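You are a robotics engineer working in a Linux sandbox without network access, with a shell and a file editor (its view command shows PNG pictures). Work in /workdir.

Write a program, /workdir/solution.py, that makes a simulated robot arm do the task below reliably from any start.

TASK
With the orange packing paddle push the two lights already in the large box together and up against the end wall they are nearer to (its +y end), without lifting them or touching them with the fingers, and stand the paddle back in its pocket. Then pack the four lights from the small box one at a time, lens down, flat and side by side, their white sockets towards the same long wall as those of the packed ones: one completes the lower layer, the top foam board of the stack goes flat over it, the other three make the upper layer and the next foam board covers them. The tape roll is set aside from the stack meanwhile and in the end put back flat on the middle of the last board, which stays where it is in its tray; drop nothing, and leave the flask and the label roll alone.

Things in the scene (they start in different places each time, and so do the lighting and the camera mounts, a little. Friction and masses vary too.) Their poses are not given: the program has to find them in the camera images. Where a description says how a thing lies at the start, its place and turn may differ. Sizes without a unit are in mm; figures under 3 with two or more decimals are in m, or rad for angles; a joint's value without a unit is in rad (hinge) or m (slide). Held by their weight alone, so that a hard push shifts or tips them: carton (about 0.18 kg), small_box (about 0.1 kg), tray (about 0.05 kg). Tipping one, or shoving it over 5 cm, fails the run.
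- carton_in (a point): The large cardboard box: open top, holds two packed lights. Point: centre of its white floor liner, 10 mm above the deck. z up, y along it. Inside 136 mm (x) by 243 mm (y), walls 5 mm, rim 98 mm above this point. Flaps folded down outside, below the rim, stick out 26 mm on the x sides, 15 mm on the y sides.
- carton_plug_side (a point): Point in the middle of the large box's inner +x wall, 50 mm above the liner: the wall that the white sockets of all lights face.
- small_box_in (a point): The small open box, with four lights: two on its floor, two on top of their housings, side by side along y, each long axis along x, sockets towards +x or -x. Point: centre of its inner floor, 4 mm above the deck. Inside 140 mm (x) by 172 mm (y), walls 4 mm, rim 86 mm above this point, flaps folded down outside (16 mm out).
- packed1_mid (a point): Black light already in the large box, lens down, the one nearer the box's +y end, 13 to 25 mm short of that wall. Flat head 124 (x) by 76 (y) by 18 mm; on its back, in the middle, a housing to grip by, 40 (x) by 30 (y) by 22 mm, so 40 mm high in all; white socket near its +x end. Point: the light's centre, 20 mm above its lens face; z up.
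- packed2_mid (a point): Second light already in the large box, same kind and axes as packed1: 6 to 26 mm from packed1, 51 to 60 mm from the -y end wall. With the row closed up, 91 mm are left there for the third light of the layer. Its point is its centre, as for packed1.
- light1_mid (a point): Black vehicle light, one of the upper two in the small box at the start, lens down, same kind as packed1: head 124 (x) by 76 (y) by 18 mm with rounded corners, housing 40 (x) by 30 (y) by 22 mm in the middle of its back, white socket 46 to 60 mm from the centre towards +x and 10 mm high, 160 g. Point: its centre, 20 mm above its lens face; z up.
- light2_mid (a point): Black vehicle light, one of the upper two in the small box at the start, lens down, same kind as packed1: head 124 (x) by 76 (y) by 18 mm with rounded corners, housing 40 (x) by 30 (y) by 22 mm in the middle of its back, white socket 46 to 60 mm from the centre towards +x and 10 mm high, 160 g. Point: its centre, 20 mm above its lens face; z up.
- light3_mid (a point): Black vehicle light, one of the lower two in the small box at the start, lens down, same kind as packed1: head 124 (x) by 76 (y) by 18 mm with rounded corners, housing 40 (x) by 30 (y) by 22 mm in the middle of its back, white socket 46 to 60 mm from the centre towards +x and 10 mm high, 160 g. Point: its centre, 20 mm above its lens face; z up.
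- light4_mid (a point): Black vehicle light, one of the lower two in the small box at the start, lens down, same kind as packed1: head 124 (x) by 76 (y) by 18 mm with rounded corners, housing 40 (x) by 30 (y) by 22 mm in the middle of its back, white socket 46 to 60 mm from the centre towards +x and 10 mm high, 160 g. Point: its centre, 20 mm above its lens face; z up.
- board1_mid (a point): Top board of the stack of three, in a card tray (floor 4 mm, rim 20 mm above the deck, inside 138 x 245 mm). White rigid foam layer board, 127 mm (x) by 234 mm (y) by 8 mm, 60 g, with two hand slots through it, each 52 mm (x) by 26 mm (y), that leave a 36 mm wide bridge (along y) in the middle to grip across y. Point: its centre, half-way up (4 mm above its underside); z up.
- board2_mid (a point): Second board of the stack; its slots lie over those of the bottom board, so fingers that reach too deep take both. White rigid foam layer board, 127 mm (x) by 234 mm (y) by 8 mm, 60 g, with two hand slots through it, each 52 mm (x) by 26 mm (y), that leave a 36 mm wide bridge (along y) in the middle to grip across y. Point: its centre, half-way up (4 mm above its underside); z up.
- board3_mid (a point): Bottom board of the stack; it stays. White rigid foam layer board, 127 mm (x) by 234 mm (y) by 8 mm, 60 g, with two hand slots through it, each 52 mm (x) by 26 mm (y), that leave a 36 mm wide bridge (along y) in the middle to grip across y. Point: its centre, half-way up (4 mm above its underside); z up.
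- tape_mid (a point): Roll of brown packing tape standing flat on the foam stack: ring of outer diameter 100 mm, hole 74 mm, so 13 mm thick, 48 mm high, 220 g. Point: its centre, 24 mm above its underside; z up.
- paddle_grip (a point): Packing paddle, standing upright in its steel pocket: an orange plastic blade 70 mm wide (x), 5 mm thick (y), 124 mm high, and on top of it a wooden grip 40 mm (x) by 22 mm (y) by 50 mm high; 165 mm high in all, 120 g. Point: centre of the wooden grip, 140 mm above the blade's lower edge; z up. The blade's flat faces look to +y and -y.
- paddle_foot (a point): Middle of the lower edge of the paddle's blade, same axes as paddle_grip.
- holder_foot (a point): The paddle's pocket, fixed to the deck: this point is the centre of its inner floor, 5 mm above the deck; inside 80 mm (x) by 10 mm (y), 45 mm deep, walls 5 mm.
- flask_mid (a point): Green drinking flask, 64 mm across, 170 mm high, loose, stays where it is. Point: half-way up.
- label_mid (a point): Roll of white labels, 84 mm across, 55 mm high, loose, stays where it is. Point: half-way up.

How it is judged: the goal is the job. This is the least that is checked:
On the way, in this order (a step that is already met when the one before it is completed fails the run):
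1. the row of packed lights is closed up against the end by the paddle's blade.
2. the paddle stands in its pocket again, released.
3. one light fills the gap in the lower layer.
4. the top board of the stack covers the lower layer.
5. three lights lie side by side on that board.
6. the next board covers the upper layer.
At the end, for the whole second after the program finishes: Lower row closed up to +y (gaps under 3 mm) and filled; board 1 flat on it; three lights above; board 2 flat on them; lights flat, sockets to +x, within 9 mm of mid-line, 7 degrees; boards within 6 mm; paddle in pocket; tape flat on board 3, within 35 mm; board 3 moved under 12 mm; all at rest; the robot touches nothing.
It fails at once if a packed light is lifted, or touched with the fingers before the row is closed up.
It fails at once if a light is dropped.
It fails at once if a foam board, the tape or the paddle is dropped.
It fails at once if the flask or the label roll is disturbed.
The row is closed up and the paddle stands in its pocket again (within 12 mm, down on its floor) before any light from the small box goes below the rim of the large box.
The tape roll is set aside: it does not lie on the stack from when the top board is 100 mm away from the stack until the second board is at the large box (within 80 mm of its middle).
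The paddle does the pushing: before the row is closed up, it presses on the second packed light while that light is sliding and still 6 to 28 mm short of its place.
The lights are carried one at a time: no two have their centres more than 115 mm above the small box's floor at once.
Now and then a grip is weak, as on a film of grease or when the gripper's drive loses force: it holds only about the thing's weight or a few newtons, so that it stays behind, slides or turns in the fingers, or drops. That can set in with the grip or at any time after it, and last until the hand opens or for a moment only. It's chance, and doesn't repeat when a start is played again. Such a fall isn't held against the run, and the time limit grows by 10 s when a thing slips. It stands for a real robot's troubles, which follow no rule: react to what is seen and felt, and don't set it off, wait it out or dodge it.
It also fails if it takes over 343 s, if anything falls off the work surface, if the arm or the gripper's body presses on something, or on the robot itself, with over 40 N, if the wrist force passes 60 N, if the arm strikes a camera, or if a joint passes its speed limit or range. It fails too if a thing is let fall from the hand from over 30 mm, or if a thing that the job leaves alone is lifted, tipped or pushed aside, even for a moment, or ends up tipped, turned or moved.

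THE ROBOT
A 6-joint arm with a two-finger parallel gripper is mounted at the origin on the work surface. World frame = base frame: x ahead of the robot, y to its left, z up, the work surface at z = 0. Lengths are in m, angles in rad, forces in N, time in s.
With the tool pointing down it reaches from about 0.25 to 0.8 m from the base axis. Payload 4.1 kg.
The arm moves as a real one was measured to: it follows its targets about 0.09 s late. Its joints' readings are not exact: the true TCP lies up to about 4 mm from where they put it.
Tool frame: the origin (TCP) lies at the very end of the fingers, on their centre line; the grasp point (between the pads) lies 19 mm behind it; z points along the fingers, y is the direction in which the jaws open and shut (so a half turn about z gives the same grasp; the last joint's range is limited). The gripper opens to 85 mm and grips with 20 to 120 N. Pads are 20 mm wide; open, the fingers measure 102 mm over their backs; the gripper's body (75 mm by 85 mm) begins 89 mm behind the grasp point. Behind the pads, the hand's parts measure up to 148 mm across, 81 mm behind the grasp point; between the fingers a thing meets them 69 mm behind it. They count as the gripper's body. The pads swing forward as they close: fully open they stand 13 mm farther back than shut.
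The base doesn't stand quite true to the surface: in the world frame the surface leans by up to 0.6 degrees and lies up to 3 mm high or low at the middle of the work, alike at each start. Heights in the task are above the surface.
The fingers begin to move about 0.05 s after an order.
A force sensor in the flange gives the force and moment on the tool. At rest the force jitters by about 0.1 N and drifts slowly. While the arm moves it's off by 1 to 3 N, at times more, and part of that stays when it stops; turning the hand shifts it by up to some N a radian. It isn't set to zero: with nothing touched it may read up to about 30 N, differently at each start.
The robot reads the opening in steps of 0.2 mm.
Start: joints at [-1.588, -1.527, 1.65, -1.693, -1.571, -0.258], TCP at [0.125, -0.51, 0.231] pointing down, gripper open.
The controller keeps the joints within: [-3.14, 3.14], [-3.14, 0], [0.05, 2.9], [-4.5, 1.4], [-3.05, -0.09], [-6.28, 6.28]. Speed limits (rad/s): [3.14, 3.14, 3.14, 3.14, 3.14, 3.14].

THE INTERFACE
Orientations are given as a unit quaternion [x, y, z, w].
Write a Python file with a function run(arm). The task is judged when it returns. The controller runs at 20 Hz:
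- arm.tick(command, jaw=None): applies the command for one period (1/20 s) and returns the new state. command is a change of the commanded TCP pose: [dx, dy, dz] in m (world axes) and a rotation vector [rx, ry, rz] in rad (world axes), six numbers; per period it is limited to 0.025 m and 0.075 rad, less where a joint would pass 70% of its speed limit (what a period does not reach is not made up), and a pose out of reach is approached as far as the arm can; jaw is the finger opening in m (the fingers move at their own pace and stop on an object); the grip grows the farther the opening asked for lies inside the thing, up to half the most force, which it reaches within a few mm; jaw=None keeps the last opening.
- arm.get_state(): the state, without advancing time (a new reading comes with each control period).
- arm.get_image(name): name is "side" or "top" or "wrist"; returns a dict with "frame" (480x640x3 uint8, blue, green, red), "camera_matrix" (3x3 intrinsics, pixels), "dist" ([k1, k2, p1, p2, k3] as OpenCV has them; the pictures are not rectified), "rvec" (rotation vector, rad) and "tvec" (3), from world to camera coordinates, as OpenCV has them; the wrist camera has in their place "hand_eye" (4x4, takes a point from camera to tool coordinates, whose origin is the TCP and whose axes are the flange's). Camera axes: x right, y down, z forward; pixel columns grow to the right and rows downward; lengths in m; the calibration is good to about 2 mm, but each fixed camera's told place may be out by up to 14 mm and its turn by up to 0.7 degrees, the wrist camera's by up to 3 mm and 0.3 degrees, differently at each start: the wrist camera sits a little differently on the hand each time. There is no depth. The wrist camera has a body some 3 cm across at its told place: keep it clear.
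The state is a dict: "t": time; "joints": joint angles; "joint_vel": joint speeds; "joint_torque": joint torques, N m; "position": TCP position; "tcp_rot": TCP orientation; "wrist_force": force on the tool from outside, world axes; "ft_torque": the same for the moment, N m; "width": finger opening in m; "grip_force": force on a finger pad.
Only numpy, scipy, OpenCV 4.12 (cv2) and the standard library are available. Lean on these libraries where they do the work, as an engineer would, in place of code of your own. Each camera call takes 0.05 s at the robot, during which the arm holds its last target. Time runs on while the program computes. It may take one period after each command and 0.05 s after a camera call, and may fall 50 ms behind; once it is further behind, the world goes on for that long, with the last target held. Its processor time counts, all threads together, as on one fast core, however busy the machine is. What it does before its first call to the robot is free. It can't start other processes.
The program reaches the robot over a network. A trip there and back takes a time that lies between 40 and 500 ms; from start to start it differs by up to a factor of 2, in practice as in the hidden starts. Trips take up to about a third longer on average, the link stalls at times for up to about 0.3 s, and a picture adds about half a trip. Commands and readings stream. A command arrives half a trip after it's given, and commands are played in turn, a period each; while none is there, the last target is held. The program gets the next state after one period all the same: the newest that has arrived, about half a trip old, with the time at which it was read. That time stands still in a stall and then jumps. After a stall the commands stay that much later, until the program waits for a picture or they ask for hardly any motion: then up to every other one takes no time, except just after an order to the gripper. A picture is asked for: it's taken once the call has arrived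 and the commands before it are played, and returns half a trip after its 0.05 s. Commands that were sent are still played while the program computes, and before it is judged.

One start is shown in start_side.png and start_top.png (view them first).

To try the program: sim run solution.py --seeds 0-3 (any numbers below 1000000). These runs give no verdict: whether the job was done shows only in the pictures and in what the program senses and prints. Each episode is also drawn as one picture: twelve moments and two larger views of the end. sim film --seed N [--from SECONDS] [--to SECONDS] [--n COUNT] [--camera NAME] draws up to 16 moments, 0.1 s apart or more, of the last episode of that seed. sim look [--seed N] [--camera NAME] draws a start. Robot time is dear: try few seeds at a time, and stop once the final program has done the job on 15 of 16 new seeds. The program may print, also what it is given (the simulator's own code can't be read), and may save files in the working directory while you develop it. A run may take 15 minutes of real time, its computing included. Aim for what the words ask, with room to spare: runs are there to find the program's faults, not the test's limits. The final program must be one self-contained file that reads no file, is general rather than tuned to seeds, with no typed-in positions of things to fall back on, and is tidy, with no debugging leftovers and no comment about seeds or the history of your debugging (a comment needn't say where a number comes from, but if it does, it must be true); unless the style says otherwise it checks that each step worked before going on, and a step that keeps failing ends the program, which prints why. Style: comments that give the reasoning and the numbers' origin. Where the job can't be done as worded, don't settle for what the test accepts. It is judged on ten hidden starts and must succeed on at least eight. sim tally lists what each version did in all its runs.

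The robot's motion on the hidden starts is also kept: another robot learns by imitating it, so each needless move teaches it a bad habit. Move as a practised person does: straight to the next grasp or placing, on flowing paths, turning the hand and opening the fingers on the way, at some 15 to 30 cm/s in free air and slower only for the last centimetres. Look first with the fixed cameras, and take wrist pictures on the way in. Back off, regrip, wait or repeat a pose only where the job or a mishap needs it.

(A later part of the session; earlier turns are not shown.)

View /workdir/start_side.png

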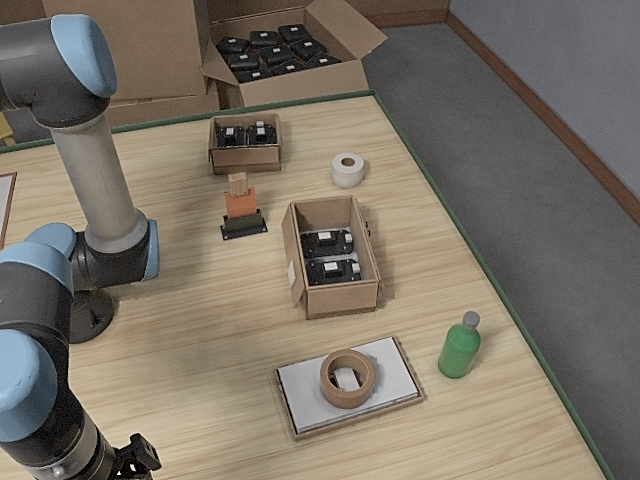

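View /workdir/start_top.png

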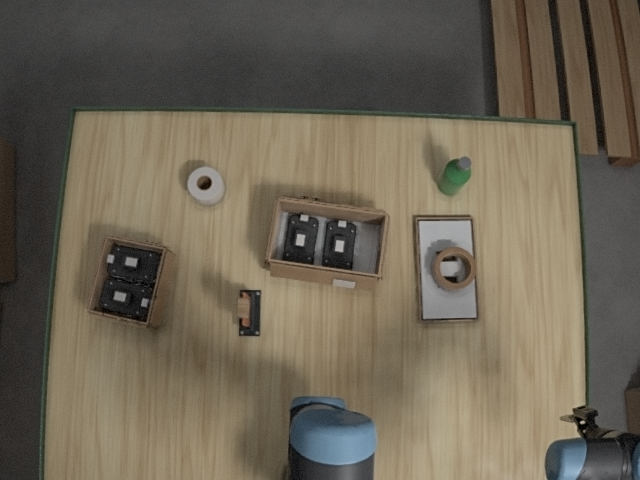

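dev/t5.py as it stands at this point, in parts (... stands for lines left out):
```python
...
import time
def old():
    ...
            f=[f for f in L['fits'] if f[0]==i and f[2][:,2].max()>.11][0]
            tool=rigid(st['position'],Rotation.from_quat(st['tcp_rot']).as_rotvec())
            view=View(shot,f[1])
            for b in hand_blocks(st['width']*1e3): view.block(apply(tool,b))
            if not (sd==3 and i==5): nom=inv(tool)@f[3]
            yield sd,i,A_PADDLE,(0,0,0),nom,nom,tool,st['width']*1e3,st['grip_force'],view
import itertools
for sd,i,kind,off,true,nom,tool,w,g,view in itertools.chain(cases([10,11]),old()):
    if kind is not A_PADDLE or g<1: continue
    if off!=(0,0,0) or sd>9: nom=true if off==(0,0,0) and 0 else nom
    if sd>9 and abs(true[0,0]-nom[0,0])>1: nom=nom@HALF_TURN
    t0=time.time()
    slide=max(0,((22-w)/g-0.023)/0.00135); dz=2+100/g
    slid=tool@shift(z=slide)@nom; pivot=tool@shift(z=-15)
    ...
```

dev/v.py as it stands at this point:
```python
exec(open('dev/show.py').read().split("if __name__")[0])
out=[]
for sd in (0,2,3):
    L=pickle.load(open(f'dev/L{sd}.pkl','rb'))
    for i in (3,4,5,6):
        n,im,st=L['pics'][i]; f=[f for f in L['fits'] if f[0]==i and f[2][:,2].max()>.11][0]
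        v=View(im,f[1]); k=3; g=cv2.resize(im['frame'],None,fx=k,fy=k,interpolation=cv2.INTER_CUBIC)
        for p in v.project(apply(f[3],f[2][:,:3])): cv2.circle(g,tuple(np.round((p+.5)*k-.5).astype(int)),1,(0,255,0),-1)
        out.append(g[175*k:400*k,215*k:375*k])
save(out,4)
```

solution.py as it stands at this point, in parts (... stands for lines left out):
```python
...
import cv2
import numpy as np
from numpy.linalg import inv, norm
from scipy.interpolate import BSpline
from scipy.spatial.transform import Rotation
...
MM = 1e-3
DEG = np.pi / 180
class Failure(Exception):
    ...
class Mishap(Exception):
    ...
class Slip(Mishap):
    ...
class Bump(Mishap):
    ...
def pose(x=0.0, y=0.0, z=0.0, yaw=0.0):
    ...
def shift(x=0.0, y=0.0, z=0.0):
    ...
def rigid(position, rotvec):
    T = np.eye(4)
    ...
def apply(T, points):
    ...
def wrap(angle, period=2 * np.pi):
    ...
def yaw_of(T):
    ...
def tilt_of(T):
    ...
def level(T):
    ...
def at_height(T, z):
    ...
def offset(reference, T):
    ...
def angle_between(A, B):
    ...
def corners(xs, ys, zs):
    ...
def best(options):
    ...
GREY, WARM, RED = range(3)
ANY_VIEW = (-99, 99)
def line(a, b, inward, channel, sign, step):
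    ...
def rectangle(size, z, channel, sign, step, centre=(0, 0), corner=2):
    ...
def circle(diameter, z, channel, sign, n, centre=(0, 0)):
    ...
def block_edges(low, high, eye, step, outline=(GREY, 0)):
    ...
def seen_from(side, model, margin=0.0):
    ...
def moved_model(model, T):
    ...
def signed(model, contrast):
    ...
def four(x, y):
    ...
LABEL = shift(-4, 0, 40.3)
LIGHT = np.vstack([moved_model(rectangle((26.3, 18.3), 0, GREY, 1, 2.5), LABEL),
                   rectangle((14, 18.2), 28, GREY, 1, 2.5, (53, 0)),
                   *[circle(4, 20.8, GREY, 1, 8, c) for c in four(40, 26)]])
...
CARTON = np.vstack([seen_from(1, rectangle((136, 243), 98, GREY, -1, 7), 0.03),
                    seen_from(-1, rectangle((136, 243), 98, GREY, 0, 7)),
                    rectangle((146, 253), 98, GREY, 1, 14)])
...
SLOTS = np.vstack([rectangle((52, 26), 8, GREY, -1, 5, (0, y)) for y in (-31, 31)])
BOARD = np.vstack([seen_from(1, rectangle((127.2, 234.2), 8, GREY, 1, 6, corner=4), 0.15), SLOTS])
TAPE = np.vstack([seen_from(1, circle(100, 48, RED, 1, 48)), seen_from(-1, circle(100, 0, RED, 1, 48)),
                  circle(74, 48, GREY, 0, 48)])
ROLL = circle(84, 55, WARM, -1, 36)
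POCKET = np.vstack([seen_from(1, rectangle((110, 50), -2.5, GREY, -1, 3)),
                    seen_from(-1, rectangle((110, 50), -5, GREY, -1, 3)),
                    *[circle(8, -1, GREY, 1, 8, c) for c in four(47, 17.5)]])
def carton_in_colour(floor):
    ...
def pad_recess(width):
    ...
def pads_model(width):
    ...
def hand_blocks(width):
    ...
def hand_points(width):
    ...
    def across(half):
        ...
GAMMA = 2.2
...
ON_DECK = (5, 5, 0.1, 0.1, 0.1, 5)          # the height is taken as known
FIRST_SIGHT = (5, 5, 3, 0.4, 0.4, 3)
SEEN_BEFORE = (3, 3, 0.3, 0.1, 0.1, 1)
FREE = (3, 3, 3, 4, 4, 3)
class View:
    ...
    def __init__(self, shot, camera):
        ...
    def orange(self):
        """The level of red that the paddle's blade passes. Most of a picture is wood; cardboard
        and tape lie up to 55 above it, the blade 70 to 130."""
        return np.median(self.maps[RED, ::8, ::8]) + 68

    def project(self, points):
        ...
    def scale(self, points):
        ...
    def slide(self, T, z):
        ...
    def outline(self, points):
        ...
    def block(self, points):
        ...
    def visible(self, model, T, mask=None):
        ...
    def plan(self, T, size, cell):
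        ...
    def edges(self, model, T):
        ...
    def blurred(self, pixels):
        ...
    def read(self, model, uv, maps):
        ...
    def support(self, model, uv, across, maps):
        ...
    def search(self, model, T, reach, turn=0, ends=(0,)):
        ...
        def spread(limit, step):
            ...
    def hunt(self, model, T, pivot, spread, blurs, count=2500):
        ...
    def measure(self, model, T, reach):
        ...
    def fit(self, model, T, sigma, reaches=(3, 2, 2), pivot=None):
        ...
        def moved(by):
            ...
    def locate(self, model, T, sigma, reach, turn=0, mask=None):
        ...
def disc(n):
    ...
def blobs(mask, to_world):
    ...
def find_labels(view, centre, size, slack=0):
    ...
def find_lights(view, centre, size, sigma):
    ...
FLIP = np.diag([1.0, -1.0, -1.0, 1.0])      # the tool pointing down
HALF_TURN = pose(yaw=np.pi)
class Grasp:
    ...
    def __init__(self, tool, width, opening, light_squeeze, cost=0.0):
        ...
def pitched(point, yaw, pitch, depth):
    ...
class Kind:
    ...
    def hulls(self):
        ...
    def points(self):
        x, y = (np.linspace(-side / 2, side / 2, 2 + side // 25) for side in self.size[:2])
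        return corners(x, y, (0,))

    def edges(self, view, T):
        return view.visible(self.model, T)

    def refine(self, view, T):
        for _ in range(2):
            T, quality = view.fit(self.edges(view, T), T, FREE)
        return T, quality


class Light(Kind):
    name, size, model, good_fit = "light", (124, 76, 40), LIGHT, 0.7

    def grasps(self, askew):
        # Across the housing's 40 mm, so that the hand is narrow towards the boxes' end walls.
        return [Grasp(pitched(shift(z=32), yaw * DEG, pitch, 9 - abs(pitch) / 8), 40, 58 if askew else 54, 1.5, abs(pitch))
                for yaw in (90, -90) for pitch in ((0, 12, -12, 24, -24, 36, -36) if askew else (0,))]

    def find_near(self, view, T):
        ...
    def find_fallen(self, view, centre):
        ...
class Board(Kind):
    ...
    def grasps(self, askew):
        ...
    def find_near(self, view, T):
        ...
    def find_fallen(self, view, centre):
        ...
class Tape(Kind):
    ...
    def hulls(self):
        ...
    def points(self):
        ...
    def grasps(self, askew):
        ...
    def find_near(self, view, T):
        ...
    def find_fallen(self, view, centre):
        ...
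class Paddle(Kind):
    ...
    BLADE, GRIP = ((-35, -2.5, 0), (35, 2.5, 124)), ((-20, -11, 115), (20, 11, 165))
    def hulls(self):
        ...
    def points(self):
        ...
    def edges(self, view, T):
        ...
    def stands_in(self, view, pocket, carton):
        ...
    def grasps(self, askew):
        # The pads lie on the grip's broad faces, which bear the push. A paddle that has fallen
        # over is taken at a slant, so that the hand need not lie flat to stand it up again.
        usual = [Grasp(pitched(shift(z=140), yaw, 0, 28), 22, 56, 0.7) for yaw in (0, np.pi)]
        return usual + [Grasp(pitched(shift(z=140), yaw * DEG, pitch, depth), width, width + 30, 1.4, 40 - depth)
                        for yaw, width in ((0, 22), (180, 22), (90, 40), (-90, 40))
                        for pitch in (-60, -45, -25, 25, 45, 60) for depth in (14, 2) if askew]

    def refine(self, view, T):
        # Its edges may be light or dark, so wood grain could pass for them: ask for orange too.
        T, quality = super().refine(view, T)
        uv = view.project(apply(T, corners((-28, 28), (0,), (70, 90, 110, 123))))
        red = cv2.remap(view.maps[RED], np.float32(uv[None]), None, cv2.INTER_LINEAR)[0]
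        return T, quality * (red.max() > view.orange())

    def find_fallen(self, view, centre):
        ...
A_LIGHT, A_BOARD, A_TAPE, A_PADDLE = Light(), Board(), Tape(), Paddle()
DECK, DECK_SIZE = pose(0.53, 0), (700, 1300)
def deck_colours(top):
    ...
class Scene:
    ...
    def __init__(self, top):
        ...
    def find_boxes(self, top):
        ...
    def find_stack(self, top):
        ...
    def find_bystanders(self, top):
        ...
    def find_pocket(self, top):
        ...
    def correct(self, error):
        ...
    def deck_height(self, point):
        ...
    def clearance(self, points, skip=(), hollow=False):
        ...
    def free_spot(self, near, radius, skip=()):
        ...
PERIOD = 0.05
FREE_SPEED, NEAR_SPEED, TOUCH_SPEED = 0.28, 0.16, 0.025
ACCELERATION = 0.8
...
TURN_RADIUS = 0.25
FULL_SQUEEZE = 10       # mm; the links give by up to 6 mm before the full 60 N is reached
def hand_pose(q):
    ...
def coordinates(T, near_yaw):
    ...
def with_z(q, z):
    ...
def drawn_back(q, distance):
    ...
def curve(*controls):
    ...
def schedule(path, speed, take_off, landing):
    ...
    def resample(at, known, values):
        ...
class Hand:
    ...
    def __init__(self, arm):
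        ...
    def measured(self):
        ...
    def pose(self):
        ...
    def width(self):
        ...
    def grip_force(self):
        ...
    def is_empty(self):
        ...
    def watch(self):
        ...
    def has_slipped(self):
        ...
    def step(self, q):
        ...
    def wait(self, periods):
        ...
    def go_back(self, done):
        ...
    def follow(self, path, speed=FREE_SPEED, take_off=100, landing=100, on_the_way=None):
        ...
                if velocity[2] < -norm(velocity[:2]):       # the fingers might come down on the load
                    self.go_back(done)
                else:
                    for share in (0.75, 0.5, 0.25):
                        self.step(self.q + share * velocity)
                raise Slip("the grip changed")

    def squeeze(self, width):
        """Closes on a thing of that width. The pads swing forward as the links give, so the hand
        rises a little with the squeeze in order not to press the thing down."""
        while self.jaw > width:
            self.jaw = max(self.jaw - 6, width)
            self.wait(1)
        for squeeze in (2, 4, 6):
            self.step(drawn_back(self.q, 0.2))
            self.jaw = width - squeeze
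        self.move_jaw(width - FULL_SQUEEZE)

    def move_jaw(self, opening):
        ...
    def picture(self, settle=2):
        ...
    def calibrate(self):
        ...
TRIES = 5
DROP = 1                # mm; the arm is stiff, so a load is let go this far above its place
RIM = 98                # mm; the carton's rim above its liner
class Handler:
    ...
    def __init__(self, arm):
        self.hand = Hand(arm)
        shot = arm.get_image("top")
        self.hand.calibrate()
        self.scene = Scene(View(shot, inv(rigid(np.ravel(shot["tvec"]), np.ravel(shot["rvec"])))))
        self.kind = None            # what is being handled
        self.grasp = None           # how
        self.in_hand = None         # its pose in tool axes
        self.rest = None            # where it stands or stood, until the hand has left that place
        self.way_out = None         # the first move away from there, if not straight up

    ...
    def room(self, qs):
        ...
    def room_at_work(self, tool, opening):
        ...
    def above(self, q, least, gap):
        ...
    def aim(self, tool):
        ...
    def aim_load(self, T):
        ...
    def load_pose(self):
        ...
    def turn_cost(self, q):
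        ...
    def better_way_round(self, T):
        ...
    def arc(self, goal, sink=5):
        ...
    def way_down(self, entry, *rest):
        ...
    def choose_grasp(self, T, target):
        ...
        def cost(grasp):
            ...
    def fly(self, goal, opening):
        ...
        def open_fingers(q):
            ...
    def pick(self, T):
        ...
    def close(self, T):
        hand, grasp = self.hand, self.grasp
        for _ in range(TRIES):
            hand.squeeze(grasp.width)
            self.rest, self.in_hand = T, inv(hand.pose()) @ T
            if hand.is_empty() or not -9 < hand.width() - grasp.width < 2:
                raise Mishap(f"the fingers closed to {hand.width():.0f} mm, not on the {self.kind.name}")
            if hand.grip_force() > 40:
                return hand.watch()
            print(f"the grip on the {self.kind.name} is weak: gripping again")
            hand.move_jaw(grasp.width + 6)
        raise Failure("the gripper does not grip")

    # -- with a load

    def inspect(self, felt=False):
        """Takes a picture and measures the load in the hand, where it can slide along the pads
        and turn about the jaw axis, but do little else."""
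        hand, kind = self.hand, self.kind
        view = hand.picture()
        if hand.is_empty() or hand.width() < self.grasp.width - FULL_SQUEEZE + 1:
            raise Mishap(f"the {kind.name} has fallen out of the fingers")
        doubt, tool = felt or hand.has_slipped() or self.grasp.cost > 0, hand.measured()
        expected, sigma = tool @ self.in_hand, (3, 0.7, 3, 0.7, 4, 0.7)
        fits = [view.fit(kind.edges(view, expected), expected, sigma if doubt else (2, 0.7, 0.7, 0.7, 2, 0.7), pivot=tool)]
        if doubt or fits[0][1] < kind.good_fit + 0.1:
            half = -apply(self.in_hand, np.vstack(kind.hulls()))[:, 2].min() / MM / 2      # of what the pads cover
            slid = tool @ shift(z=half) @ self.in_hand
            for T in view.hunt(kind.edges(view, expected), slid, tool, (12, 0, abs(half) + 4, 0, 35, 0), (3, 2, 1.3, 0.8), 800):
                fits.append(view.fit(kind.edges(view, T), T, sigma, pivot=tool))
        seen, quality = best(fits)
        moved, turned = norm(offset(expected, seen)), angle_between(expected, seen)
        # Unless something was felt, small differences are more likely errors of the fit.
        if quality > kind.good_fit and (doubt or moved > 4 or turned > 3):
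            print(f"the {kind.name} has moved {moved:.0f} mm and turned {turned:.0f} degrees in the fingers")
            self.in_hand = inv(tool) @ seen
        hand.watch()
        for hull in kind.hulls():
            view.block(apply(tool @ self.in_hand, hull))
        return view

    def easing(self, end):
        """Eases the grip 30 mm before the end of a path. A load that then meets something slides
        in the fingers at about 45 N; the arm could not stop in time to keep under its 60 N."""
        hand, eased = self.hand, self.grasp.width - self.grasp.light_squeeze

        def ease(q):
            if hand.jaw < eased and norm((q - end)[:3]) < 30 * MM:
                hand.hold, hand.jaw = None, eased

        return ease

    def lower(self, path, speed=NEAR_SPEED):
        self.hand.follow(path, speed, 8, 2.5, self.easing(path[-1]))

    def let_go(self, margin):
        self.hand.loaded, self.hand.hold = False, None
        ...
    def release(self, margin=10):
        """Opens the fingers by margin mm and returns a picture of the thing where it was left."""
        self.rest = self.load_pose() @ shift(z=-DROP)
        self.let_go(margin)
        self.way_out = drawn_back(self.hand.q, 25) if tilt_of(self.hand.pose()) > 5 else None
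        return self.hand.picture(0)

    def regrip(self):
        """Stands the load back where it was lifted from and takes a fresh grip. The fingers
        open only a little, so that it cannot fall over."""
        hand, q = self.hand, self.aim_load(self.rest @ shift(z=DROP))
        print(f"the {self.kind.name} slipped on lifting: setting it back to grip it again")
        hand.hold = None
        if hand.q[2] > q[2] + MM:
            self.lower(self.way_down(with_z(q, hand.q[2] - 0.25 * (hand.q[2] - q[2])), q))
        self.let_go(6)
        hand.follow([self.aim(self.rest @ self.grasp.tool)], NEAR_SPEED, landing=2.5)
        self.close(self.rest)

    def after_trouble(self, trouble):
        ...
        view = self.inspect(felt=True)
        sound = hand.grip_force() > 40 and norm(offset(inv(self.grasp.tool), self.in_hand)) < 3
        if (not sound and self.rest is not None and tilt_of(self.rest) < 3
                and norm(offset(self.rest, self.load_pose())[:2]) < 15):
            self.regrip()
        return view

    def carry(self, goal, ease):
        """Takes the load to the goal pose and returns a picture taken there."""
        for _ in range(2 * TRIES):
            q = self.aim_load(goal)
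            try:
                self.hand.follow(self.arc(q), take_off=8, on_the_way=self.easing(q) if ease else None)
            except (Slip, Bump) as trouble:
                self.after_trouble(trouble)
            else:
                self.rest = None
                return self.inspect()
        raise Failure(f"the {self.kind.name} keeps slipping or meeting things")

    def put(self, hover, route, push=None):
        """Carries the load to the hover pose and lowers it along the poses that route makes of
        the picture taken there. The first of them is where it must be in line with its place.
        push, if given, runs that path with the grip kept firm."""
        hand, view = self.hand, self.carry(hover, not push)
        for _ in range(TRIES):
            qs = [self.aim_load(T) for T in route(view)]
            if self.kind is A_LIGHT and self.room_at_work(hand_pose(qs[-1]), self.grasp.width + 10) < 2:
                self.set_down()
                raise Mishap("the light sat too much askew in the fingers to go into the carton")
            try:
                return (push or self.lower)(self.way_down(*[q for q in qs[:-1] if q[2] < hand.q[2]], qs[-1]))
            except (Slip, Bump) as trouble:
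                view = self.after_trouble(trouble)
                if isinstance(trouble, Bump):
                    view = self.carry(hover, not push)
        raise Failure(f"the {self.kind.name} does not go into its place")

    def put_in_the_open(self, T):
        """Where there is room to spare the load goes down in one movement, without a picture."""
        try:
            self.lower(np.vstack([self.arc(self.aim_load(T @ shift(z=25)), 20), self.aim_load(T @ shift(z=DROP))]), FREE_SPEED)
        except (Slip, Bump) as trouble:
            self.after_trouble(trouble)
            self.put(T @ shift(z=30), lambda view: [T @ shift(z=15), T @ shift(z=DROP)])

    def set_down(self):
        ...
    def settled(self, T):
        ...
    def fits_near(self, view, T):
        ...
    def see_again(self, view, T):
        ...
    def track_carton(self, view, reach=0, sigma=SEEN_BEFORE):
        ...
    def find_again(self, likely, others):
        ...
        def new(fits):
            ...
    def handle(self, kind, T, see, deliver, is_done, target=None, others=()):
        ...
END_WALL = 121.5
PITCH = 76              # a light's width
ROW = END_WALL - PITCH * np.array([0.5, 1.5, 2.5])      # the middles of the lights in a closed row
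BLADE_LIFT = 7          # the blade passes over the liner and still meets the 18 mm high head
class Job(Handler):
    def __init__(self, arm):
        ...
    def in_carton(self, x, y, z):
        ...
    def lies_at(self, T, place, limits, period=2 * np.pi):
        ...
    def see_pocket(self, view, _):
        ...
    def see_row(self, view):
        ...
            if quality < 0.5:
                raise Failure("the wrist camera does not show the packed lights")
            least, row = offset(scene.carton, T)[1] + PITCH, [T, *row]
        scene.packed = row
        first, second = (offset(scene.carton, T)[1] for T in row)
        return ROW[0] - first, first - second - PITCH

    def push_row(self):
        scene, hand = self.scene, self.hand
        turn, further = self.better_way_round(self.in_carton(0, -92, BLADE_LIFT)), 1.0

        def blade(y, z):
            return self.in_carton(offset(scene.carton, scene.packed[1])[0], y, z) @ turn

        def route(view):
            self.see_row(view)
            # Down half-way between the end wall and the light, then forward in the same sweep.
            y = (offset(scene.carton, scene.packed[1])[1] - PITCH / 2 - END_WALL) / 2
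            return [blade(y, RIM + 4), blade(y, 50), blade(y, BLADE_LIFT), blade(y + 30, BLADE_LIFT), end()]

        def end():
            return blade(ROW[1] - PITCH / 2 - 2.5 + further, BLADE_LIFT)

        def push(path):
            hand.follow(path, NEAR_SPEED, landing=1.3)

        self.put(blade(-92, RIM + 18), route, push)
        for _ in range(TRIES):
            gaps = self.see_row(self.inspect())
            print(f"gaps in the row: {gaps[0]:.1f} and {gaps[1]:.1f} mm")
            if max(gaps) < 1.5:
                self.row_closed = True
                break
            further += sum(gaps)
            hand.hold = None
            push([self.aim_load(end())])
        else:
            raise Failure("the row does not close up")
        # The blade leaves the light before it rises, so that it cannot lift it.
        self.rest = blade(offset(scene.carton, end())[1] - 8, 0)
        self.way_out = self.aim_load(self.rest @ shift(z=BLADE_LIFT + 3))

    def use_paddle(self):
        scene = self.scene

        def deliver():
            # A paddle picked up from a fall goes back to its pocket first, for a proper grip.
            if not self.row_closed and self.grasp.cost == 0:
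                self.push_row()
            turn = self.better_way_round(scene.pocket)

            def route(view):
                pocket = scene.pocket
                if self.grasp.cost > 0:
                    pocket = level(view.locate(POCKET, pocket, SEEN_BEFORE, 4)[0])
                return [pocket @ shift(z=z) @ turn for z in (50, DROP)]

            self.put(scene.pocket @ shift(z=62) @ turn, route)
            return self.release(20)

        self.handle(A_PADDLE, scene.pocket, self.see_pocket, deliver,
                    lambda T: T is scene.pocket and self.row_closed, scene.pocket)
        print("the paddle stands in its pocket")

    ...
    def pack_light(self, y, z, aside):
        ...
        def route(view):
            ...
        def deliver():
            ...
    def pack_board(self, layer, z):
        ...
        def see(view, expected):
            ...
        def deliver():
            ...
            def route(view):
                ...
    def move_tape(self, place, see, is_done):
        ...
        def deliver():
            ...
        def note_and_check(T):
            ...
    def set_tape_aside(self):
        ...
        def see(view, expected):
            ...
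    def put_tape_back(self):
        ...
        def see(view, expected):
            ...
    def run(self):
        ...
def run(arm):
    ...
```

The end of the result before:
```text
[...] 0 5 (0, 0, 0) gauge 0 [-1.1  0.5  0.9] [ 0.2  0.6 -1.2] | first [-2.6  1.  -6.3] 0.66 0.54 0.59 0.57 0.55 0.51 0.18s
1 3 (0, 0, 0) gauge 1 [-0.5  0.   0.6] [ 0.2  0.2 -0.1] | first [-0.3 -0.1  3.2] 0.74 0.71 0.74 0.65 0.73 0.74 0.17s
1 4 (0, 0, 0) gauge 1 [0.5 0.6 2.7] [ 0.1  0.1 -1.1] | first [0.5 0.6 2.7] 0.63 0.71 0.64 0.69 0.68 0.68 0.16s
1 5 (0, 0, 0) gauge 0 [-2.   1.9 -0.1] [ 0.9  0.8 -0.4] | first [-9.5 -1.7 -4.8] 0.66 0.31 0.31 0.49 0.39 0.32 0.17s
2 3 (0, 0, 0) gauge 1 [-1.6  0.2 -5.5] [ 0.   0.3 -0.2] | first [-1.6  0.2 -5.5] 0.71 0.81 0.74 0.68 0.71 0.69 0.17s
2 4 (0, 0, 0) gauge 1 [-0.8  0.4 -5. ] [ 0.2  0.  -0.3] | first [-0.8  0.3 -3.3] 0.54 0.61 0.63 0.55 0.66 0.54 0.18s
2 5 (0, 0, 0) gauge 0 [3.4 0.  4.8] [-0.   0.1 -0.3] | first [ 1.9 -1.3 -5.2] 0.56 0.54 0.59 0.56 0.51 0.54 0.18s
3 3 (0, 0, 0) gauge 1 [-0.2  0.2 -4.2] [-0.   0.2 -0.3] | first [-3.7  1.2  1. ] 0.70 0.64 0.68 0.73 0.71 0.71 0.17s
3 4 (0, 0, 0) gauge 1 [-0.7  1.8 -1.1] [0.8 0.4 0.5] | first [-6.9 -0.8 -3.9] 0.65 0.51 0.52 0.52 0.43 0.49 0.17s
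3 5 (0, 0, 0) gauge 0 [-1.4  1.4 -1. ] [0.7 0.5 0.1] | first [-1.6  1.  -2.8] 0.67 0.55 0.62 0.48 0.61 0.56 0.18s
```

```bash
cd /workdir && cat > dev/t6.py <<'E'
exec(open('dev/t5.py').read().split("for sd,i,kind,off,true,nom,tool,w,g,view in itertools")[0])
for sd,i,kind,off,true,nom,tool,w,g,view in itertools.chain(cases([10,11]),old()):
    if kind is not A_PADDLE or g<1: continue
    if sd>9 and abs(true[0,0]-nom[0,0])>1: nom=nom@HALF_TURN
    t0=time.time()
    slide=max(0,((22-w)/g-0.023)/0.00135)
    slid=tool@shift(z=slide)@nom; pivot=tool@shift(z=-max(3,17-slide/2))
    red=cv2.blur(view.maps[RED],(3,3)); thr=view.orange()
    res=[]
    for th in (thr,thr-15):
        score=np.clip((red-th)/15,-1,1)*view.clear
        def overlap(T):
            blade=view.outline(apply(T,corners(*zip(*Paddle.BLADE))))>view.outline(apply(T,corners(*zip(*Paddle.GRIP))))
            return score[blade].sum()
        Ts=[pivot@rigid([0,0,0],[0,a*DEG,0])@inv(pivot)@slid for a in np.arange(-35,35.1,.5)]
        S,q=best([(T,overlap(T)) for T in Ts]); d=inv(tool@true)@S
        res+= [d[:3,3]*1e3,'%.1f %.0f'%(cv2.Rodrigues(d[:3,:3])[0].ravel()[1]/DEG,q)]
    sig=(.7,.5,.5,.3,3,.3)
    fits=[view.fit(kind.edges(view,slid),slid,sig,pivot=pivot)]
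    for T in view.hunt(kind.edges(view,slid),slid,pivot,(0,0,0,0,35,0),(2,1.3,.8),100):
        fits.append(view.fit(kind.edges(view,T),T,sig,pivot=pivot))
    S,q=best(fits); d=inv(tool@true)@S; d1=inv(tool@true)@fits[1][0]
    print(sd,i,off,*res,'| edge',d[:3,3]*1e3,'| first',d1[:3,3]*1e3,' '.join('%.2f'%f[1] for f in fits),'%.2fs'%(time.time()-t0))
E
python3 dev/t6.py
```

```text
10 3 (0, 0, 0) [-47.5   0.    8.5] 21.5 -2 [-44.3   0.    7.3] 20.0 172 | edge [ 1.9 -0.1 -0.4] | first [ 1.9 -0.1 -0.4] 0.56 0.59 0.21s
10 4 (0, 8, 0) [-50.3   0.   13.6] 22.5 -48 [-24.    0.    5.8] 10.5 156 | edge [1.3 0.3 3.6] | first [1.7 0.3 3.5] 0.65 0.65 0.20s
10 5 (0, 16, 0) [-56.7   0.   13.3] 24.5 -82 [-13.1   0.    1.6] 5.5 194 | edge [ 2.1 -1.1  0.9] | first [ 2.1 -1.1  0.9] 0.63 0.65 0.20s
10 6 (0, 25, 0) [-59.5   0.   15.1] 25.0 -114 [-18.4   0.    3.1] 7.5 140 | edge [ 1.8 -0.6  1.9] | first [ 1.8 -0.5  1.9] 0.63 0.63 0.19s
10 7 (0, 35, 0) [-85.7   0.   28.3] 35.0 -114 [-13.    0.    1.8] 5.0 204 | edge [ 1.8 -1.   1.3] | first [ 1.8 -1.   1.3] 0.63 0.63 0.53 0.20s
11 3 (0, 0, 0) [-44.3   0.    7.3] 20.0 76 [-3.4  0.  -0.5] 1.5 407 | edge [-1.4 -0.6 -0.5] | first [-1.4 -0.6 -0.5] 0.57 0.59 0.20s
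11 4 (0, 8, 0) [-49.6   0.   11.4] 22.0 -25 [-5.8  0.   1.9] 2.5 369 | edge [-0.5 -1.3  1.9] | first [-0.5 -1.3  1.9] 0.52 0.54 0.20s
11 5 (0, 16, 0) [-9.4  0.   4.3] 4.0 -27 [-5.9  0.   4.1] 2.5 349 | edge [ 3.6 -0.3  3.8] | first [ 3.6 -0.3  3.8] 0.51 0.56 0.20s
11 6 (0, 25, 0) [-7.4  0.   2.2] 3.0 -45 [-3.7  0.   2. ] 1.5 242 | edge [2.1 0.1 2. ] | first [-1.8  0.6  2.1] 0.56 0.53 0.20s
11 7 (0, 35, 0) [-7.8  0.   1.5] 3.0 -6 [-5.2  0.   1.4] 2.0 205 | edge [ 2.3 -1.   1.3] | first [ 2.3 -1.   1.3] 0.52 0.51 0.19s
11 8 (0, 44, 0) [-7.   0.  -0.4] 2.5 -5 [-2.8 -0.  -0.6] 1.0 198 | edge [ 1.2 -1.  -0.6] | first [-2.3 -0.8 -0.7] 0.51 0.51 0.20s
11 9 (0, 4, 10) [-15.4  -0.    1.7] 7.0 114 [-7.4  0.   1. ] 3.5 356 | edge [-2.6 -0.4  0.7] | first [-2.6 -0.4  0.7] 0.41 0.55 0.20s
11 10 (0, 4, -10) [-9.7  0.   1. ] 4.0 -1 [-1.7 -0.   0.6] 0.5 418 | edge [-1.6 -1.2  0.6] | first [-1.6 -1.2  0.6] 0.33 0.62 0.20s
11 11 (5, 20, 6) [-13.1  -0.    3.4] 8.0 -130 [-5.9 -0.   2.6] 5.0 59 | edge [ 1.1 -1.4  2. ] | first [ 1.1 -1.4  2. ] 0.44 0.52 0.19s
11 12 (-5, 20, -6) [-6.2  0.   1.1] 0.0 -67 [-2.5  0.   1.2] -1.5 398 | edge [2.  0.4 1.8] | first [-1.4  0.7  1.3] 0.35 0.50 0.56 0.21s
11 13 (0, 12, 20) [5.6 0.  3.4] -1.5 -55 [4.5 0.  3.4] -1.0 77 | edge [-14.    0.1   4.1] | first [-14.    0.1   4.1] 0.29 0.47 0.19s
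11 14 (0, 12, -20) [-1.  -0.   3.3] -0.5 74 [-1.  -0.   3.3] -0.5 503 | edge [ 1.7 -0.7  3.4] | first [-1.  -0.7  2.9] 0.29 0.53 0.57 0.21s
0 3 (0, 0, 0) [-45.6   0.    7.1] 20.5 1 [-41.3   0.    5.6] 18.5 87 | edge [-0.7  0.2 -1.1] | first [-4.   0.7 -1. ] 0.74 0.70 0.20s
0 4 (0, 0, 0) [-45.6  -0.    7.1] 20.5 -28 [-41.3   0.    5.6] 18.5 77 | edge [-0.   0.2  0.2] | first [-0.   0.2  0.2] 0.66 0.67 0.20s
0 5 (0, 0, 0) [-44.3  -0.    7.8] 20.0 84 [-43.3  -0.    7.4] 19.5 212 | edge [-1.2 -0.4  0.3] | first [-0.2 -0.7  0.1] 0.66 0.61 0.20s
1 3 (0, 0, 0) [-47.7  -0.    7.9] 21.5 -3 [-41.3   0.    5.6] 18.5 90 | edge [-1.5  0.2 -1.1] | first [-4.6  0.9 -1.2] 0.73 0.69 0.20s
1 4 (0, 0, 0) [-49.8  -0.    8.8] 22.5 -47 [-41.3  -0.    5.6] 18.5 -13 | edge [-0.5  0.2 -0.9] | first [-4.5  1.1 -1. ] 0.61 0.61 0.64 0.20s
1 5 (0, 0, 0) [-45.4   0.    8.2] 20.5 38 [-45.4   0.    8.2] 20.5 128 | edge [1.9 0.5 0. ] | first [1.9 0.5 0. ] 0.64 0.65 0.20s
2 3 (0, 0, 0) [-42.4  -0.    5.9] 19.0 -7 [-42.4  -0.    5.9] 19.0 40 | edge [-1.7  0.  -1.7] | first [-1.7  0.  -1.7] 0.68 0.69 0.20s
2 4 (0, 0, 0) [-42.4   0.    6. ] 19.0 2 [-42.4   0.    6. ] 19.0 57 | edge [-0.8  0.1 -1.5] | first [-0.8  0.1 -1.5] 0.53 0.55 0.20s
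2 5 (0, 0, 0) [-45.4  -0.    8.2] 20.5 88 [-10.2   0.    0.4] 4.5 207 | edge [3.  1.2 0.1] | first [3.  1.2 0.1] 0.53 0.58 0.20s
3 3 (0, 0, 0) [-49.8  -0.    8.7] 22.5 -66 [-46.7   0.    7.5] 21.0 -34 | edge [-0.5  0.1 -1.4] | first [-0.5  0.1 -1.4] 0.70 0.71 0.20s
3 4 (0, 0, 0) [-48.8  -0.    8.4] 22.0 9 [-45.6  -0.    7.1] 20.5 54 | edge [-0.6  1.7 -1.1] | first [-0.6  1.6 -1.1] 0.69 0.68 0.63 0.20s
3 5 (0, 0, 0) [-5.7  0.   0.1] 2.5 511 [-2.3  0.   0. ] 1.0 821 | edge [-1.3  1.2 -0.4] | first [-1.3  1.2 -0.4] 0.64 0.65 0.20s
```

```bash
cd /workdir && cat > dev/t7.py <<'E'
import sys,pickle
exec(open('solution.py').read())
np.set_printoptions(precision=0,suppress=True,linewidth=200)
out=[]
for sd,i in [(0,2),(0,6),(1,2),(1,6),(2,2),(2,6),(3,2),(3,6),(10,2),(10,8),(11,2),(11,23)]:
    L=pickle.load(open(f'dev/L{sd}.pkl','rb')); n,shot,st=L['pics'][i]
    tool=rigid(st['position'],Rotation.from_quat(st['tcp_rot']).as_rotvec())
    view=View(shot,tool@np.array(shot['hand_eye']))
    for b in hand_blocks(st['width']*1e3): view.block(apply(tool,b))
    red=cv2.blur(view.maps[RED],(3,3)); med=view.orange()-68
    v=np.sort(red[view.clear>0])[::-1]
    print(sd,i,'median %.0f'%med,v[[0,15,50,150,400,1000,3000]]-med)
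    f=shot['frame'].copy(); f[(red>med+45)&(view.clear>0)]=(255,0,0); f[(red>med+55)&(view.clear>0)]=(255,255,0); f[(red>med+68)&(view.clear>0)]=(0,255,0); out.append(cv2.resize(f,(480,360)))
cv2.imwrite('dev/m.png',np.vstack([np.hstack(out[r:r+4]) for r in range(0,12,4)]))
E
python3 dev/t7.py
```

View /workdir/dev/m.png

```text
0 2 median 45 [108.  96.  93.  74.  52.  39.  31.]
0 6 median 46 [112. 105. 101.  96.  72.  55.  36.]
1 2 median 41 [94. 90. 83. 66. 58. 45. 40.]
1 6 median 42 [114. 112. 109.  99.  70.  59.  45.]
2 2 median 44 [105. 103.  99.  80.  55.  45.  39.]
2 6 median 43 [116. 115. 113. 104.  81.  54.  35.]
3 2 median 49 [124. 117. 103.  92.  62.  51.  44.]
3 6 median 48 [102. 100.  96.  83.  59.  51.  45.]
10 2 median 46 [110. 108. 100.  69.  51.  45.  38.]
10 8 median 45 [107. 103.  96.  70.  51.  45.  37.]
11 2 median 43 [125. 118. 112.  80.  58.  53.  44.]
11 23 median 43 [141. 139. 138. 135. 133. 128.  66.]
```

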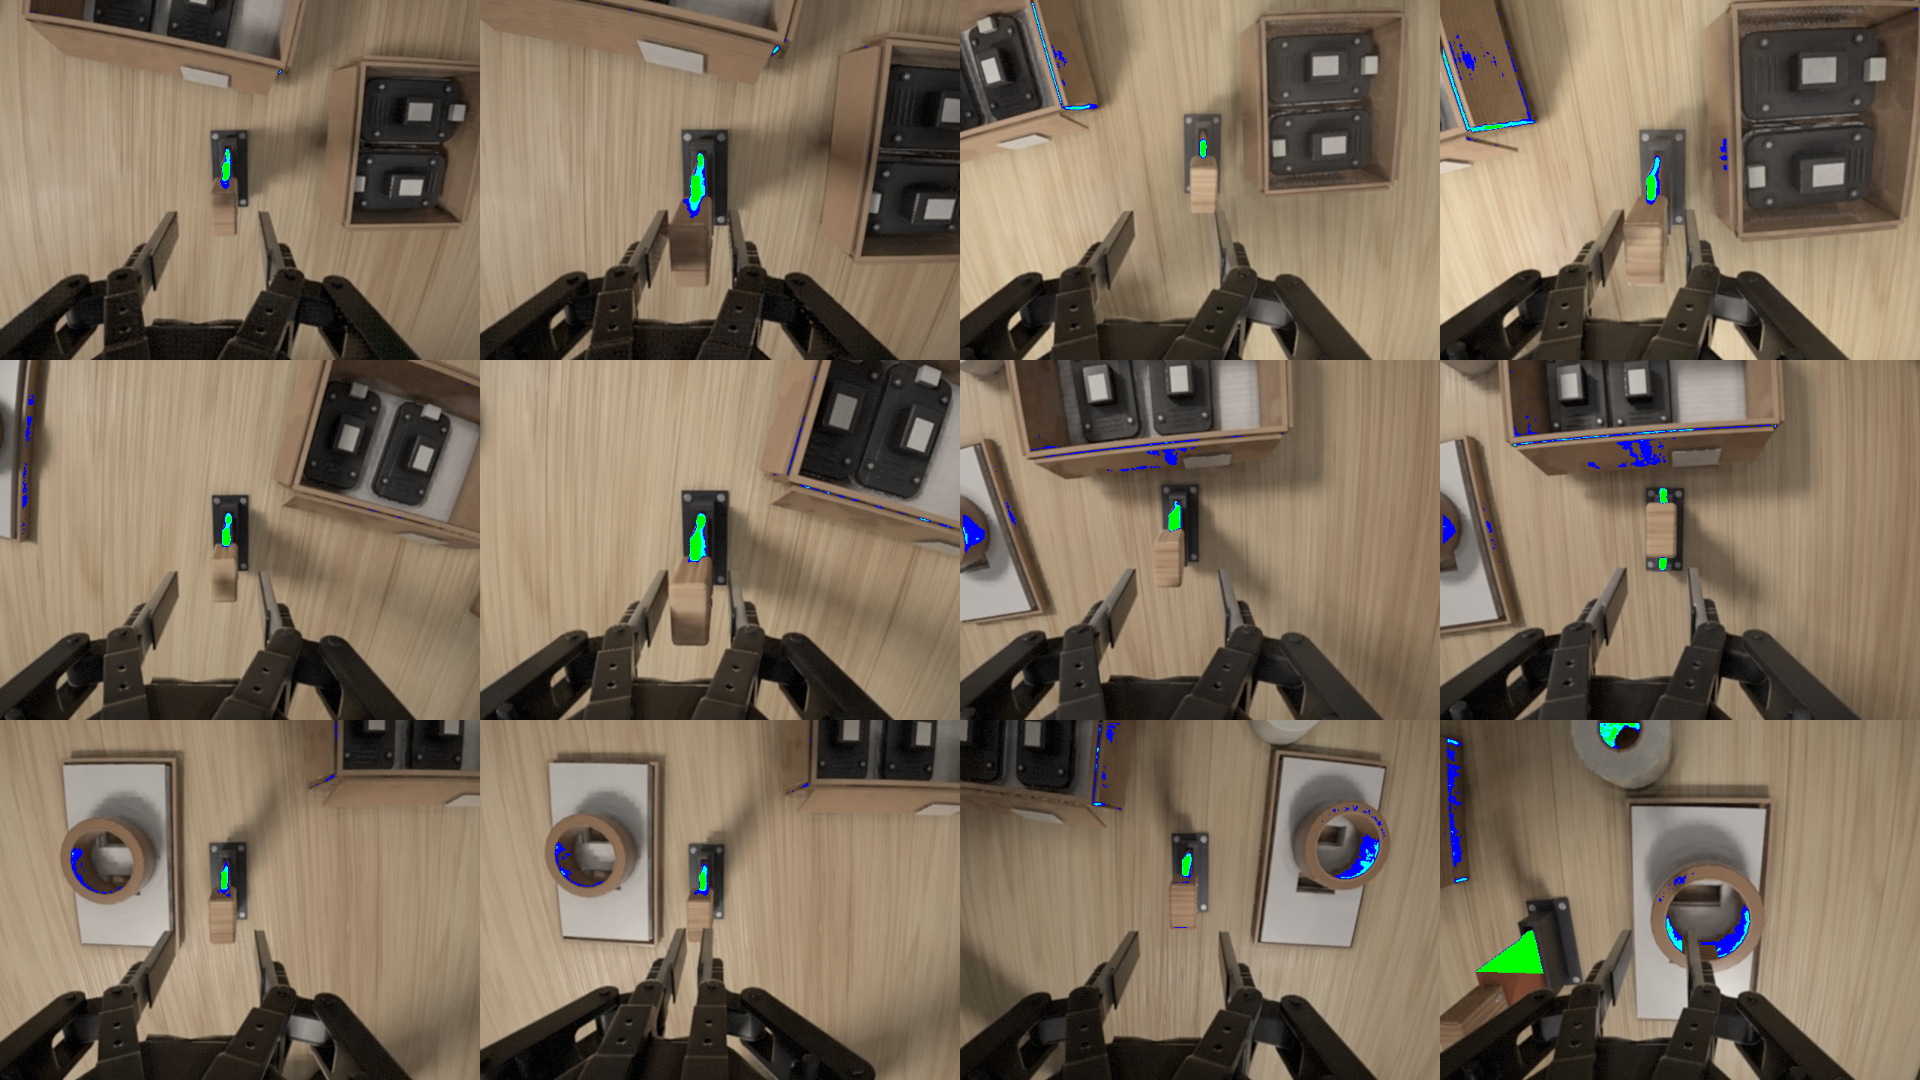

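```bash
cd /workdir && cat > dev/e2.py <<'E'
exec(open('dev/ed.py').read())
rep('''        """The level of red that the paddle's blade passes. Most of a picture is wood; cardboard
        and tape lie up to 55 above it, the blade 70 to 130."""
        return np.median(self.maps[RED, ::8, ::8]) + 68''','''        """The level of red that the paddle's blade passes. Most of a picture is wood; cardboard
        in shade lies up to about 70 above it, the blade 90 to 140 where it does not glint."""
        return np.median(self.maps[RED, ::8, ::8]) + 78''')
rep('''            T, quality = view.fit(self.edges(view, T), T, FREE)
        return T, quality
''','''            T, quality = view.fit(self.edges(view, T), T, FREE)
        return T, quality

    def leeway(self, hand, grasp, held):
        """Between the pads a load can slide and turn about the jaw axis, but do little else.
        Returns its likeliest pose in tool axes after a slip, the point it turns about, and how
        far it may be from there along the tool's x and z, in mm."""
        half = abs(apply(held, np.vstack(self.hulls()))[:, 2].min()) / MM / 2      # of what the pads cover
        return shift(z=half) @ held, np.eye(4), 12, half + 4
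''')
rep('''    def refine(self, view, T):
        # Its edges may be light''','''    def leeway(self, hand, grasp, held):
        if grasp.cost > 0:
            return super().leeway(hand, grasp, held)
        # Seen end on, a slide hardly shows, but the fingers give more as the paddle nears their
        # tips: 0.023 mm per N and 0.00135 more for each mm of slide (measured). The opening is
        # read in steps, so the slide is taken at the least that the reading allows.
        give = (grasp.width - hand.width() - 0.15) / max(hand.grip_force(), 1)
        slide = np.clip((give - 0.023) / 0.00135, 0, 50)
        return shift(z=slide) @ inv(grasp.tool), shift(z=min(slide / 2 - 17, -3)), 0, 0

    def refine(self, view, T):
        # Its edges may be light''')
rep('''    def squeeze(self, width):''','''    def touch_down(self, lowest):
        """Sinks until the load meets its support, at most to that height. At 8 mm/s the late
        readings let the force rise to some 20 N."""
        self.wait(3)
        free = self.state["wrist_force"][2]
        while self.q[2] > lowest:
            self.step(with_z(self.q, self.q[2] - 0.4 * MM))
            if self.state["wrist_force"][2] - free > 3:
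                return self.step(with_z(self.q, self.state["position"][2] + 0.5 * MM))

    def squeeze(self, width):''')
rep('''        self.in_hand = None         # its pose in tool axes
''','''        self.in_hand = None         # its pose in tool axes
        self.has_moved = False      # whether that has changed since it was gripped
''')
rep("self.rest, self.in_hand = T, inv(hand.pose()) @ T","self.rest, self.in_hand, self.has_moved = T, inv(hand.pose()) @ T, False")
between('    def inspect(self','    def easing(','''    def inspect(self, felt=False):
        """Takes a picture and measures the load in the hand."""
        hand, kind = self.hand, self.kind
        view = hand.picture()
        if hand.is_empty() or hand.width() < self.grasp.width - FULL_SQUEEZE + 1:
            raise Mishap(f"the {kind.name} has fallen out of the fingers")
        felt, tool = felt or hand.has_slipped() or self.grasp.cost > 0, hand.measured()
        expected = tool @ self.in_hand
        likely, pivot, across, along = kind.leeway(hand, self.grasp, self.in_hand)
        sigma = (0.7 + across / 5, 0.5, min(0.5 + along / 3, 3) if felt else 0.7, 0.5, 4 if felt else 2, 0.5)

        def fit(T):
            return view.fit(kind.edges(view, T), T, sigma, pivot=tool @ pivot)

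        fits = [fit(expected)]
        if felt or fits[0][1] < kind.good_fit:
            guesses = view.hunt(kind.edges(view, expected), tool @ likely, tool @ pivot, (across, 0, along, 0, 35, 0), (3, 2, 1.3, 0.8), 800)
            # Unless something was felt, another pose has to fit clearly better.
            fits = fits[:along > 0 or not felt] + [(T, quality - 0.2 * (not felt)) for T, quality in map(fit, guesses)]
        seen, quality = best(fits)
        if quality < kind.good_fit:
            seen = tool @ likely if felt and along == 0 else expected
        moved, turned = norm(offset(expected, seen)), angle_between(expected, seen)
        if felt or moved > 4 or turned > 3:
            print(f"the {kind.name} has moved {moved:.0f} mm and turned {turned:.0f} degrees in the fingers")
            self.in_hand, self.has_moved = inv(tool) @ seen, True
        hand.watch()
        for hull in kind.hulls():
            view.block(apply(tool @ self.in_hand, hull))
        return view

    def is_sound(self):
        """Whether the grip is firm and the load still where it was gripped."""
        gripped = inv(self.grasp.tool)
        return self.hand.grip_force() > 40 and norm(offset(gripped, self.in_hand)) < 3 and angle_between(gripped, self.in_hand) < 3

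''')
rep('''        self.hand.follow(path, speed, 8, 2.5, self.easing(path[-1]))
''','''        """Lowers the load along a path. If it has moved in the fingers, its height there is
        known to some mm only, so the end of the way is felt out."""
        hand, path, end = self.hand, np.array(path), path[-1]
        if self.has_moved:
            path[:, 2] = np.maximum(path[:, 2], min(end[2] + FEEL * MM, hand.q[2]))
        hand.follow(path, speed, 8, 2.5, self.easing(path[-1]))
        if self.has_moved:
            slide = max(offset(self.grasp.tool @ self.in_hand, np.eye(4))[2] * -1, 0)
            hand.touch_down(end[2] - min(slide + 2 * DROP, FEEL + DROP) * MM)
            self.in_hand = inv(hand.pose()) @ hand_pose(end) @ self.in_hand
''')
rep("RIM = 98 ","FEEL = 8                # mm; how far above and below its place a load that has slipped feels for it\nRIM = 98 ")
save()
E
python3 dev/e2.py; grep -n "def regrip" -A75 solution.py | head -5
```

```text
1198:    def regrip(self):
1199-        """Stands the load back where it was lifted from and takes a fresh grip. The fingers
1200-        open only a little, so that it cannot fall over."""
1201-        hand, q = self.hand, self.aim_load(self.rest @ shift(z=DROP))
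1202-        print(f"the {self.kind.name} slipped on lifting: setting it back to grip it again")
```

```bash
cd /workdir && cat > dev/e3.py <<'E'
exec(open('dev/ed.py').read())
between('    def leeway(self, hand, grasp, held):\n        """Between','\n\nclass Light','''    def in_fingers(self, view, hand, grasp, expected, felt):
        """Where the load is. Between the pads it can slide and turn about the jaw axis, but do
        little else. felt says whether the gripper or the wrist has reported anything."""
        tool, loose = hand.measured(), (3, 0.7, 3, 0.7, 4, 0.7)
        model = self.edges(view, expected)
        fits = [view.fit(model, expected, loose if felt else (2, 0.7, 0.7, 0.7, 2, 0.7), pivot=tool)]
        if felt or fits[0][1] < self.good_fit:
            half = abs(apply(inv(tool) @ expected, np.vstack(self.hulls()))[:, 2].min()) / MM / 2   # of what the pads cover
            slid = tool @ shift(z=half) @ inv(tool) @ expected
            for T in view.hunt(model, slid, tool, (12, 0, half + 4, 0, 35, 0), (3, 2, 1.3, 0.8), 800):
                T, quality = view.fit(self.edges(view, T), T, loose, pivot=tool)
                fits.append((T, quality if felt else quality - 0.2))        # unfelt, it must fit clearly better
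        seen, quality = best(fits)
        return seen if quality > self.good_fit else expected
''')
between('    def leeway(self, hand, grasp, held):\n        if grasp','    def refine(self, view, T):\n        # Its','''    def in_fingers(self, view, hand, grasp, expected, felt):
        if grasp.cost > 0:
            return super().in_fingers(view, hand, grasp, expected, felt)
        tool, slide, guesses = hand.measured(), 0, [expected]
        if felt:
            # Seen end on, a slide hardly shows, but the fingers give more as the paddle nears
            # their tips: 0.023 mm per N, and 0.00135 more for each mm of slide (measured). The
            # opening is read in steps, so the slide is taken at the least that the reading allows.
            give = (grasp.width - hand.width() - 0.1) / max(hand.grip_force(), 1)
            slide = np.clip((give - 0.023) / 0.00135, 0, 50)
            guesses = [tool @ shift(z=slide) @ inv(grasp.tool)]
        pivot = tool @ shift(z=min(slide / 2 - 17, -3))         # the middle of what the pads cover
        if felt:
            guesses += view.hunt(self.edges(view, guesses[0]), guesses[0], pivot, (0, 0, 0, 0, 35, 0), (2, 1.3, 0.8), 100)
        return best(view.fit(self.edges(view, T), T, (0.7, 0.2, 0.3, 0.1, 3, 0.2), pivot=pivot) for T in guesses)[0]

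''')
between('''        expected = tool @ self.in_hand
        likely, pivot''','        moved, turned =','''        expected = tool @ self.in_hand
        seen = kind.in_fingers(view, hand, self.grasp, expected, felt)
''')
rep('''        if felt or moved > 4 or turned > 3:
''','''        # Unless something was felt, small differences are more likely errors of the fit.
        if felt or moved > 4 or turned > 3:
''')
rep('''            slide = max(offset(self.grasp.tool @ self.in_hand, np.eye(4))[2] * -1, 0)
            hand.touch_down(end[2] - min(slide + 2 * DROP, FEEL + DROP) * MM)
            self.in_hand = inv(hand.pose()) @ hand_pose(end) @ self.in_hand
''','''            place = hand_pose(end) @ self.in_hand
            hand.touch_down(max(end[2] - FEEL * MM, (place @ self.grasp.tool)[2, 3]) - 2 * DROP * MM)
            self.in_hand = inv(hand.pose()) @ place
''')
between('    def regrip(self):','    def carry(','''    def regrip(self):
        """Stands the load down at rest and takes a fresh grip. The fingers open only a little,
        so that it cannot fall over."""
        hand, q = self.hand, self.aim_load(self.rest @ shift(z=DROP))
        print(f"setting the {self.kind.name} down to grip it afresh")
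        hand.hold = None
        if hand.q[2] > q[2] + MM:
            self.lower(self.way_down(with_z(q, hand.q[2] - 0.25 * (hand.q[2] - q[2])), q))
        self.let_go(6)
        hand.follow([self.aim(self.rest @ self.grasp.tool)], NEAR_SPEED, landing=2.5)
        self.close(self.rest)

    def after_trouble(self, trouble):
        """Looks at the load after a slip or a bump on the way. If it is still above the place
        it was lifted from, a poor grip is renewed there."""
        hand = self.hand
        if isinstance(trouble, Bump):
            print(f"the {self.kind.name} met something: lifting it to look again")
            hand.hold = None
            hand.follow([with_z(hand.q, hand.q[2] + 15 * MM)])
        view = self.inspect(felt=True)
        if (self.rest is not None and tilt_of(self.rest) < 3 and not self.is_sound()
                and norm(offset(self.rest, self.load_pose())[:2]) < 15):
            self.regrip()
        return view

''')
rep("def carry(self, goal, ease):","def carry(self, goal, ease=True):")
between('    def put(self, hover','    def put_in_the_open','''    def put(self, hover, route):
        """Carries the load to the hover pose and lowers it along the poses that route makes of
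        the picture taken there. The first of them is where it must be in line with its place."""
        hand, view = self.hand, self.carry(hover)
        for _ in range(TRIES):
            qs = [self.aim_load(T) for T in route(view)]
            if self.kind is A_LIGHT and self.room_at_work(hand_pose(qs[-1]), self.grasp.width + 10) < 2:
                self.set_down()
                raise Mishap("the light sat too much askew in the fingers to go into the carton")
            try:
                return self.lower(self.way_down(*[q for q in qs[:-1] if q[2] < hand.q[2]], qs[-1]))
            except (Slip, Bump) as trouble:
                view = self.after_trouble(trouble)
                if isinstance(trouble, Bump):
                    view = self.carry(hover)
        raise Failure(f"the {self.kind.name} does not go into its place")

''')
between('    def push_row(self):','    def use_paddle','''    def push_row(self):
        scene, hand = self.scene, self.hand
        turn = self.better_way_round(self.in_carton(0, -92, BLADE_LIFT))
        end = ROW[1] - PITCH / 2 - 2.5 + 1          # 1 mm beyond, for the errors of the picture

        def blade(y, z):
            return self.in_carton(offset(scene.carton, scene.packed[1])[0], y, z) @ turn

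        view, pushed = self.carry(blade(-92, RIM + 18), ease=False), False
        for _ in range(2 * TRIES):
            gaps = self.see_row(view)
            print(f"gaps in the row: {gaps[0]:.1f} and {gaps[1]:.1f} mm")
            if max(gaps) < 1.5:
                break
            # Down half-way between the end wall and the light, then forward in the same sweep.
            _, y, z = offset(scene.carton, self.load_pose())
            start = (offset(scene.carton, scene.packed[1])[1] - PITCH / 2 - END_WALL) / 2 if z > 30 else y - 4
            end += sum(gaps) * pushed
            way_in = [blade(start, RIM + 4), blade(start, 50), blade(start, BLADE_LIFT), blade(start + 30, BLADE_LIFT)]
            way_in = [T for T in way_in if z > 30 and T[2, 3] < self.load_pose()[2, 3]]
            try:
                if self.has_moved and not self.is_sound():
                    self.rest = blade(start, 0)
                    self.regrip()
                    way_in, self.rest = [blade(start + 2, BLADE_LIFT)], None
                hand.follow(self.way_down(*map(self.aim_load, way_in + [blade(end, BLADE_LIFT)])), NEAR_SPEED, landing=1.3)
                view, pushed = self.inspect(), True
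            except (Slip, Bump) as trouble:
                view, pushed = self.after_trouble(trouble), False
        else:
            raise Failure("the row does not close up")
        # The blade leaves the light before it rises, so that it cannot lift it.
        self.row_closed, self.rest = True, blade(offset(scene.carton, self.load_pose())[1] - 8, 0)
        self.way_out = self.aim_load(self.rest @ shift(z=BLADE_LIFT + 3))

''')
rep('''            turn = self.better_way_round(scene.pocket)

''','''            turn = self.better_way_round(scene.pocket)
            # A blade that has turned in the fingers is known to some 4 mm: if it misses, try beside.
            beside = iter((0, 4, -4, 8, -8))

''')
rep('''                return [pocket @ shift(z=z) @ turn for z in (50, DROP)]''','''                x = next(beside)
                return [pocket @ shift(x, 0, z) @ turn for z in (50, DROP)]''')
save()
E
python3 dev/e3.py && python3 -c "import ast;ast.parse(open('solution.py').read())"
```

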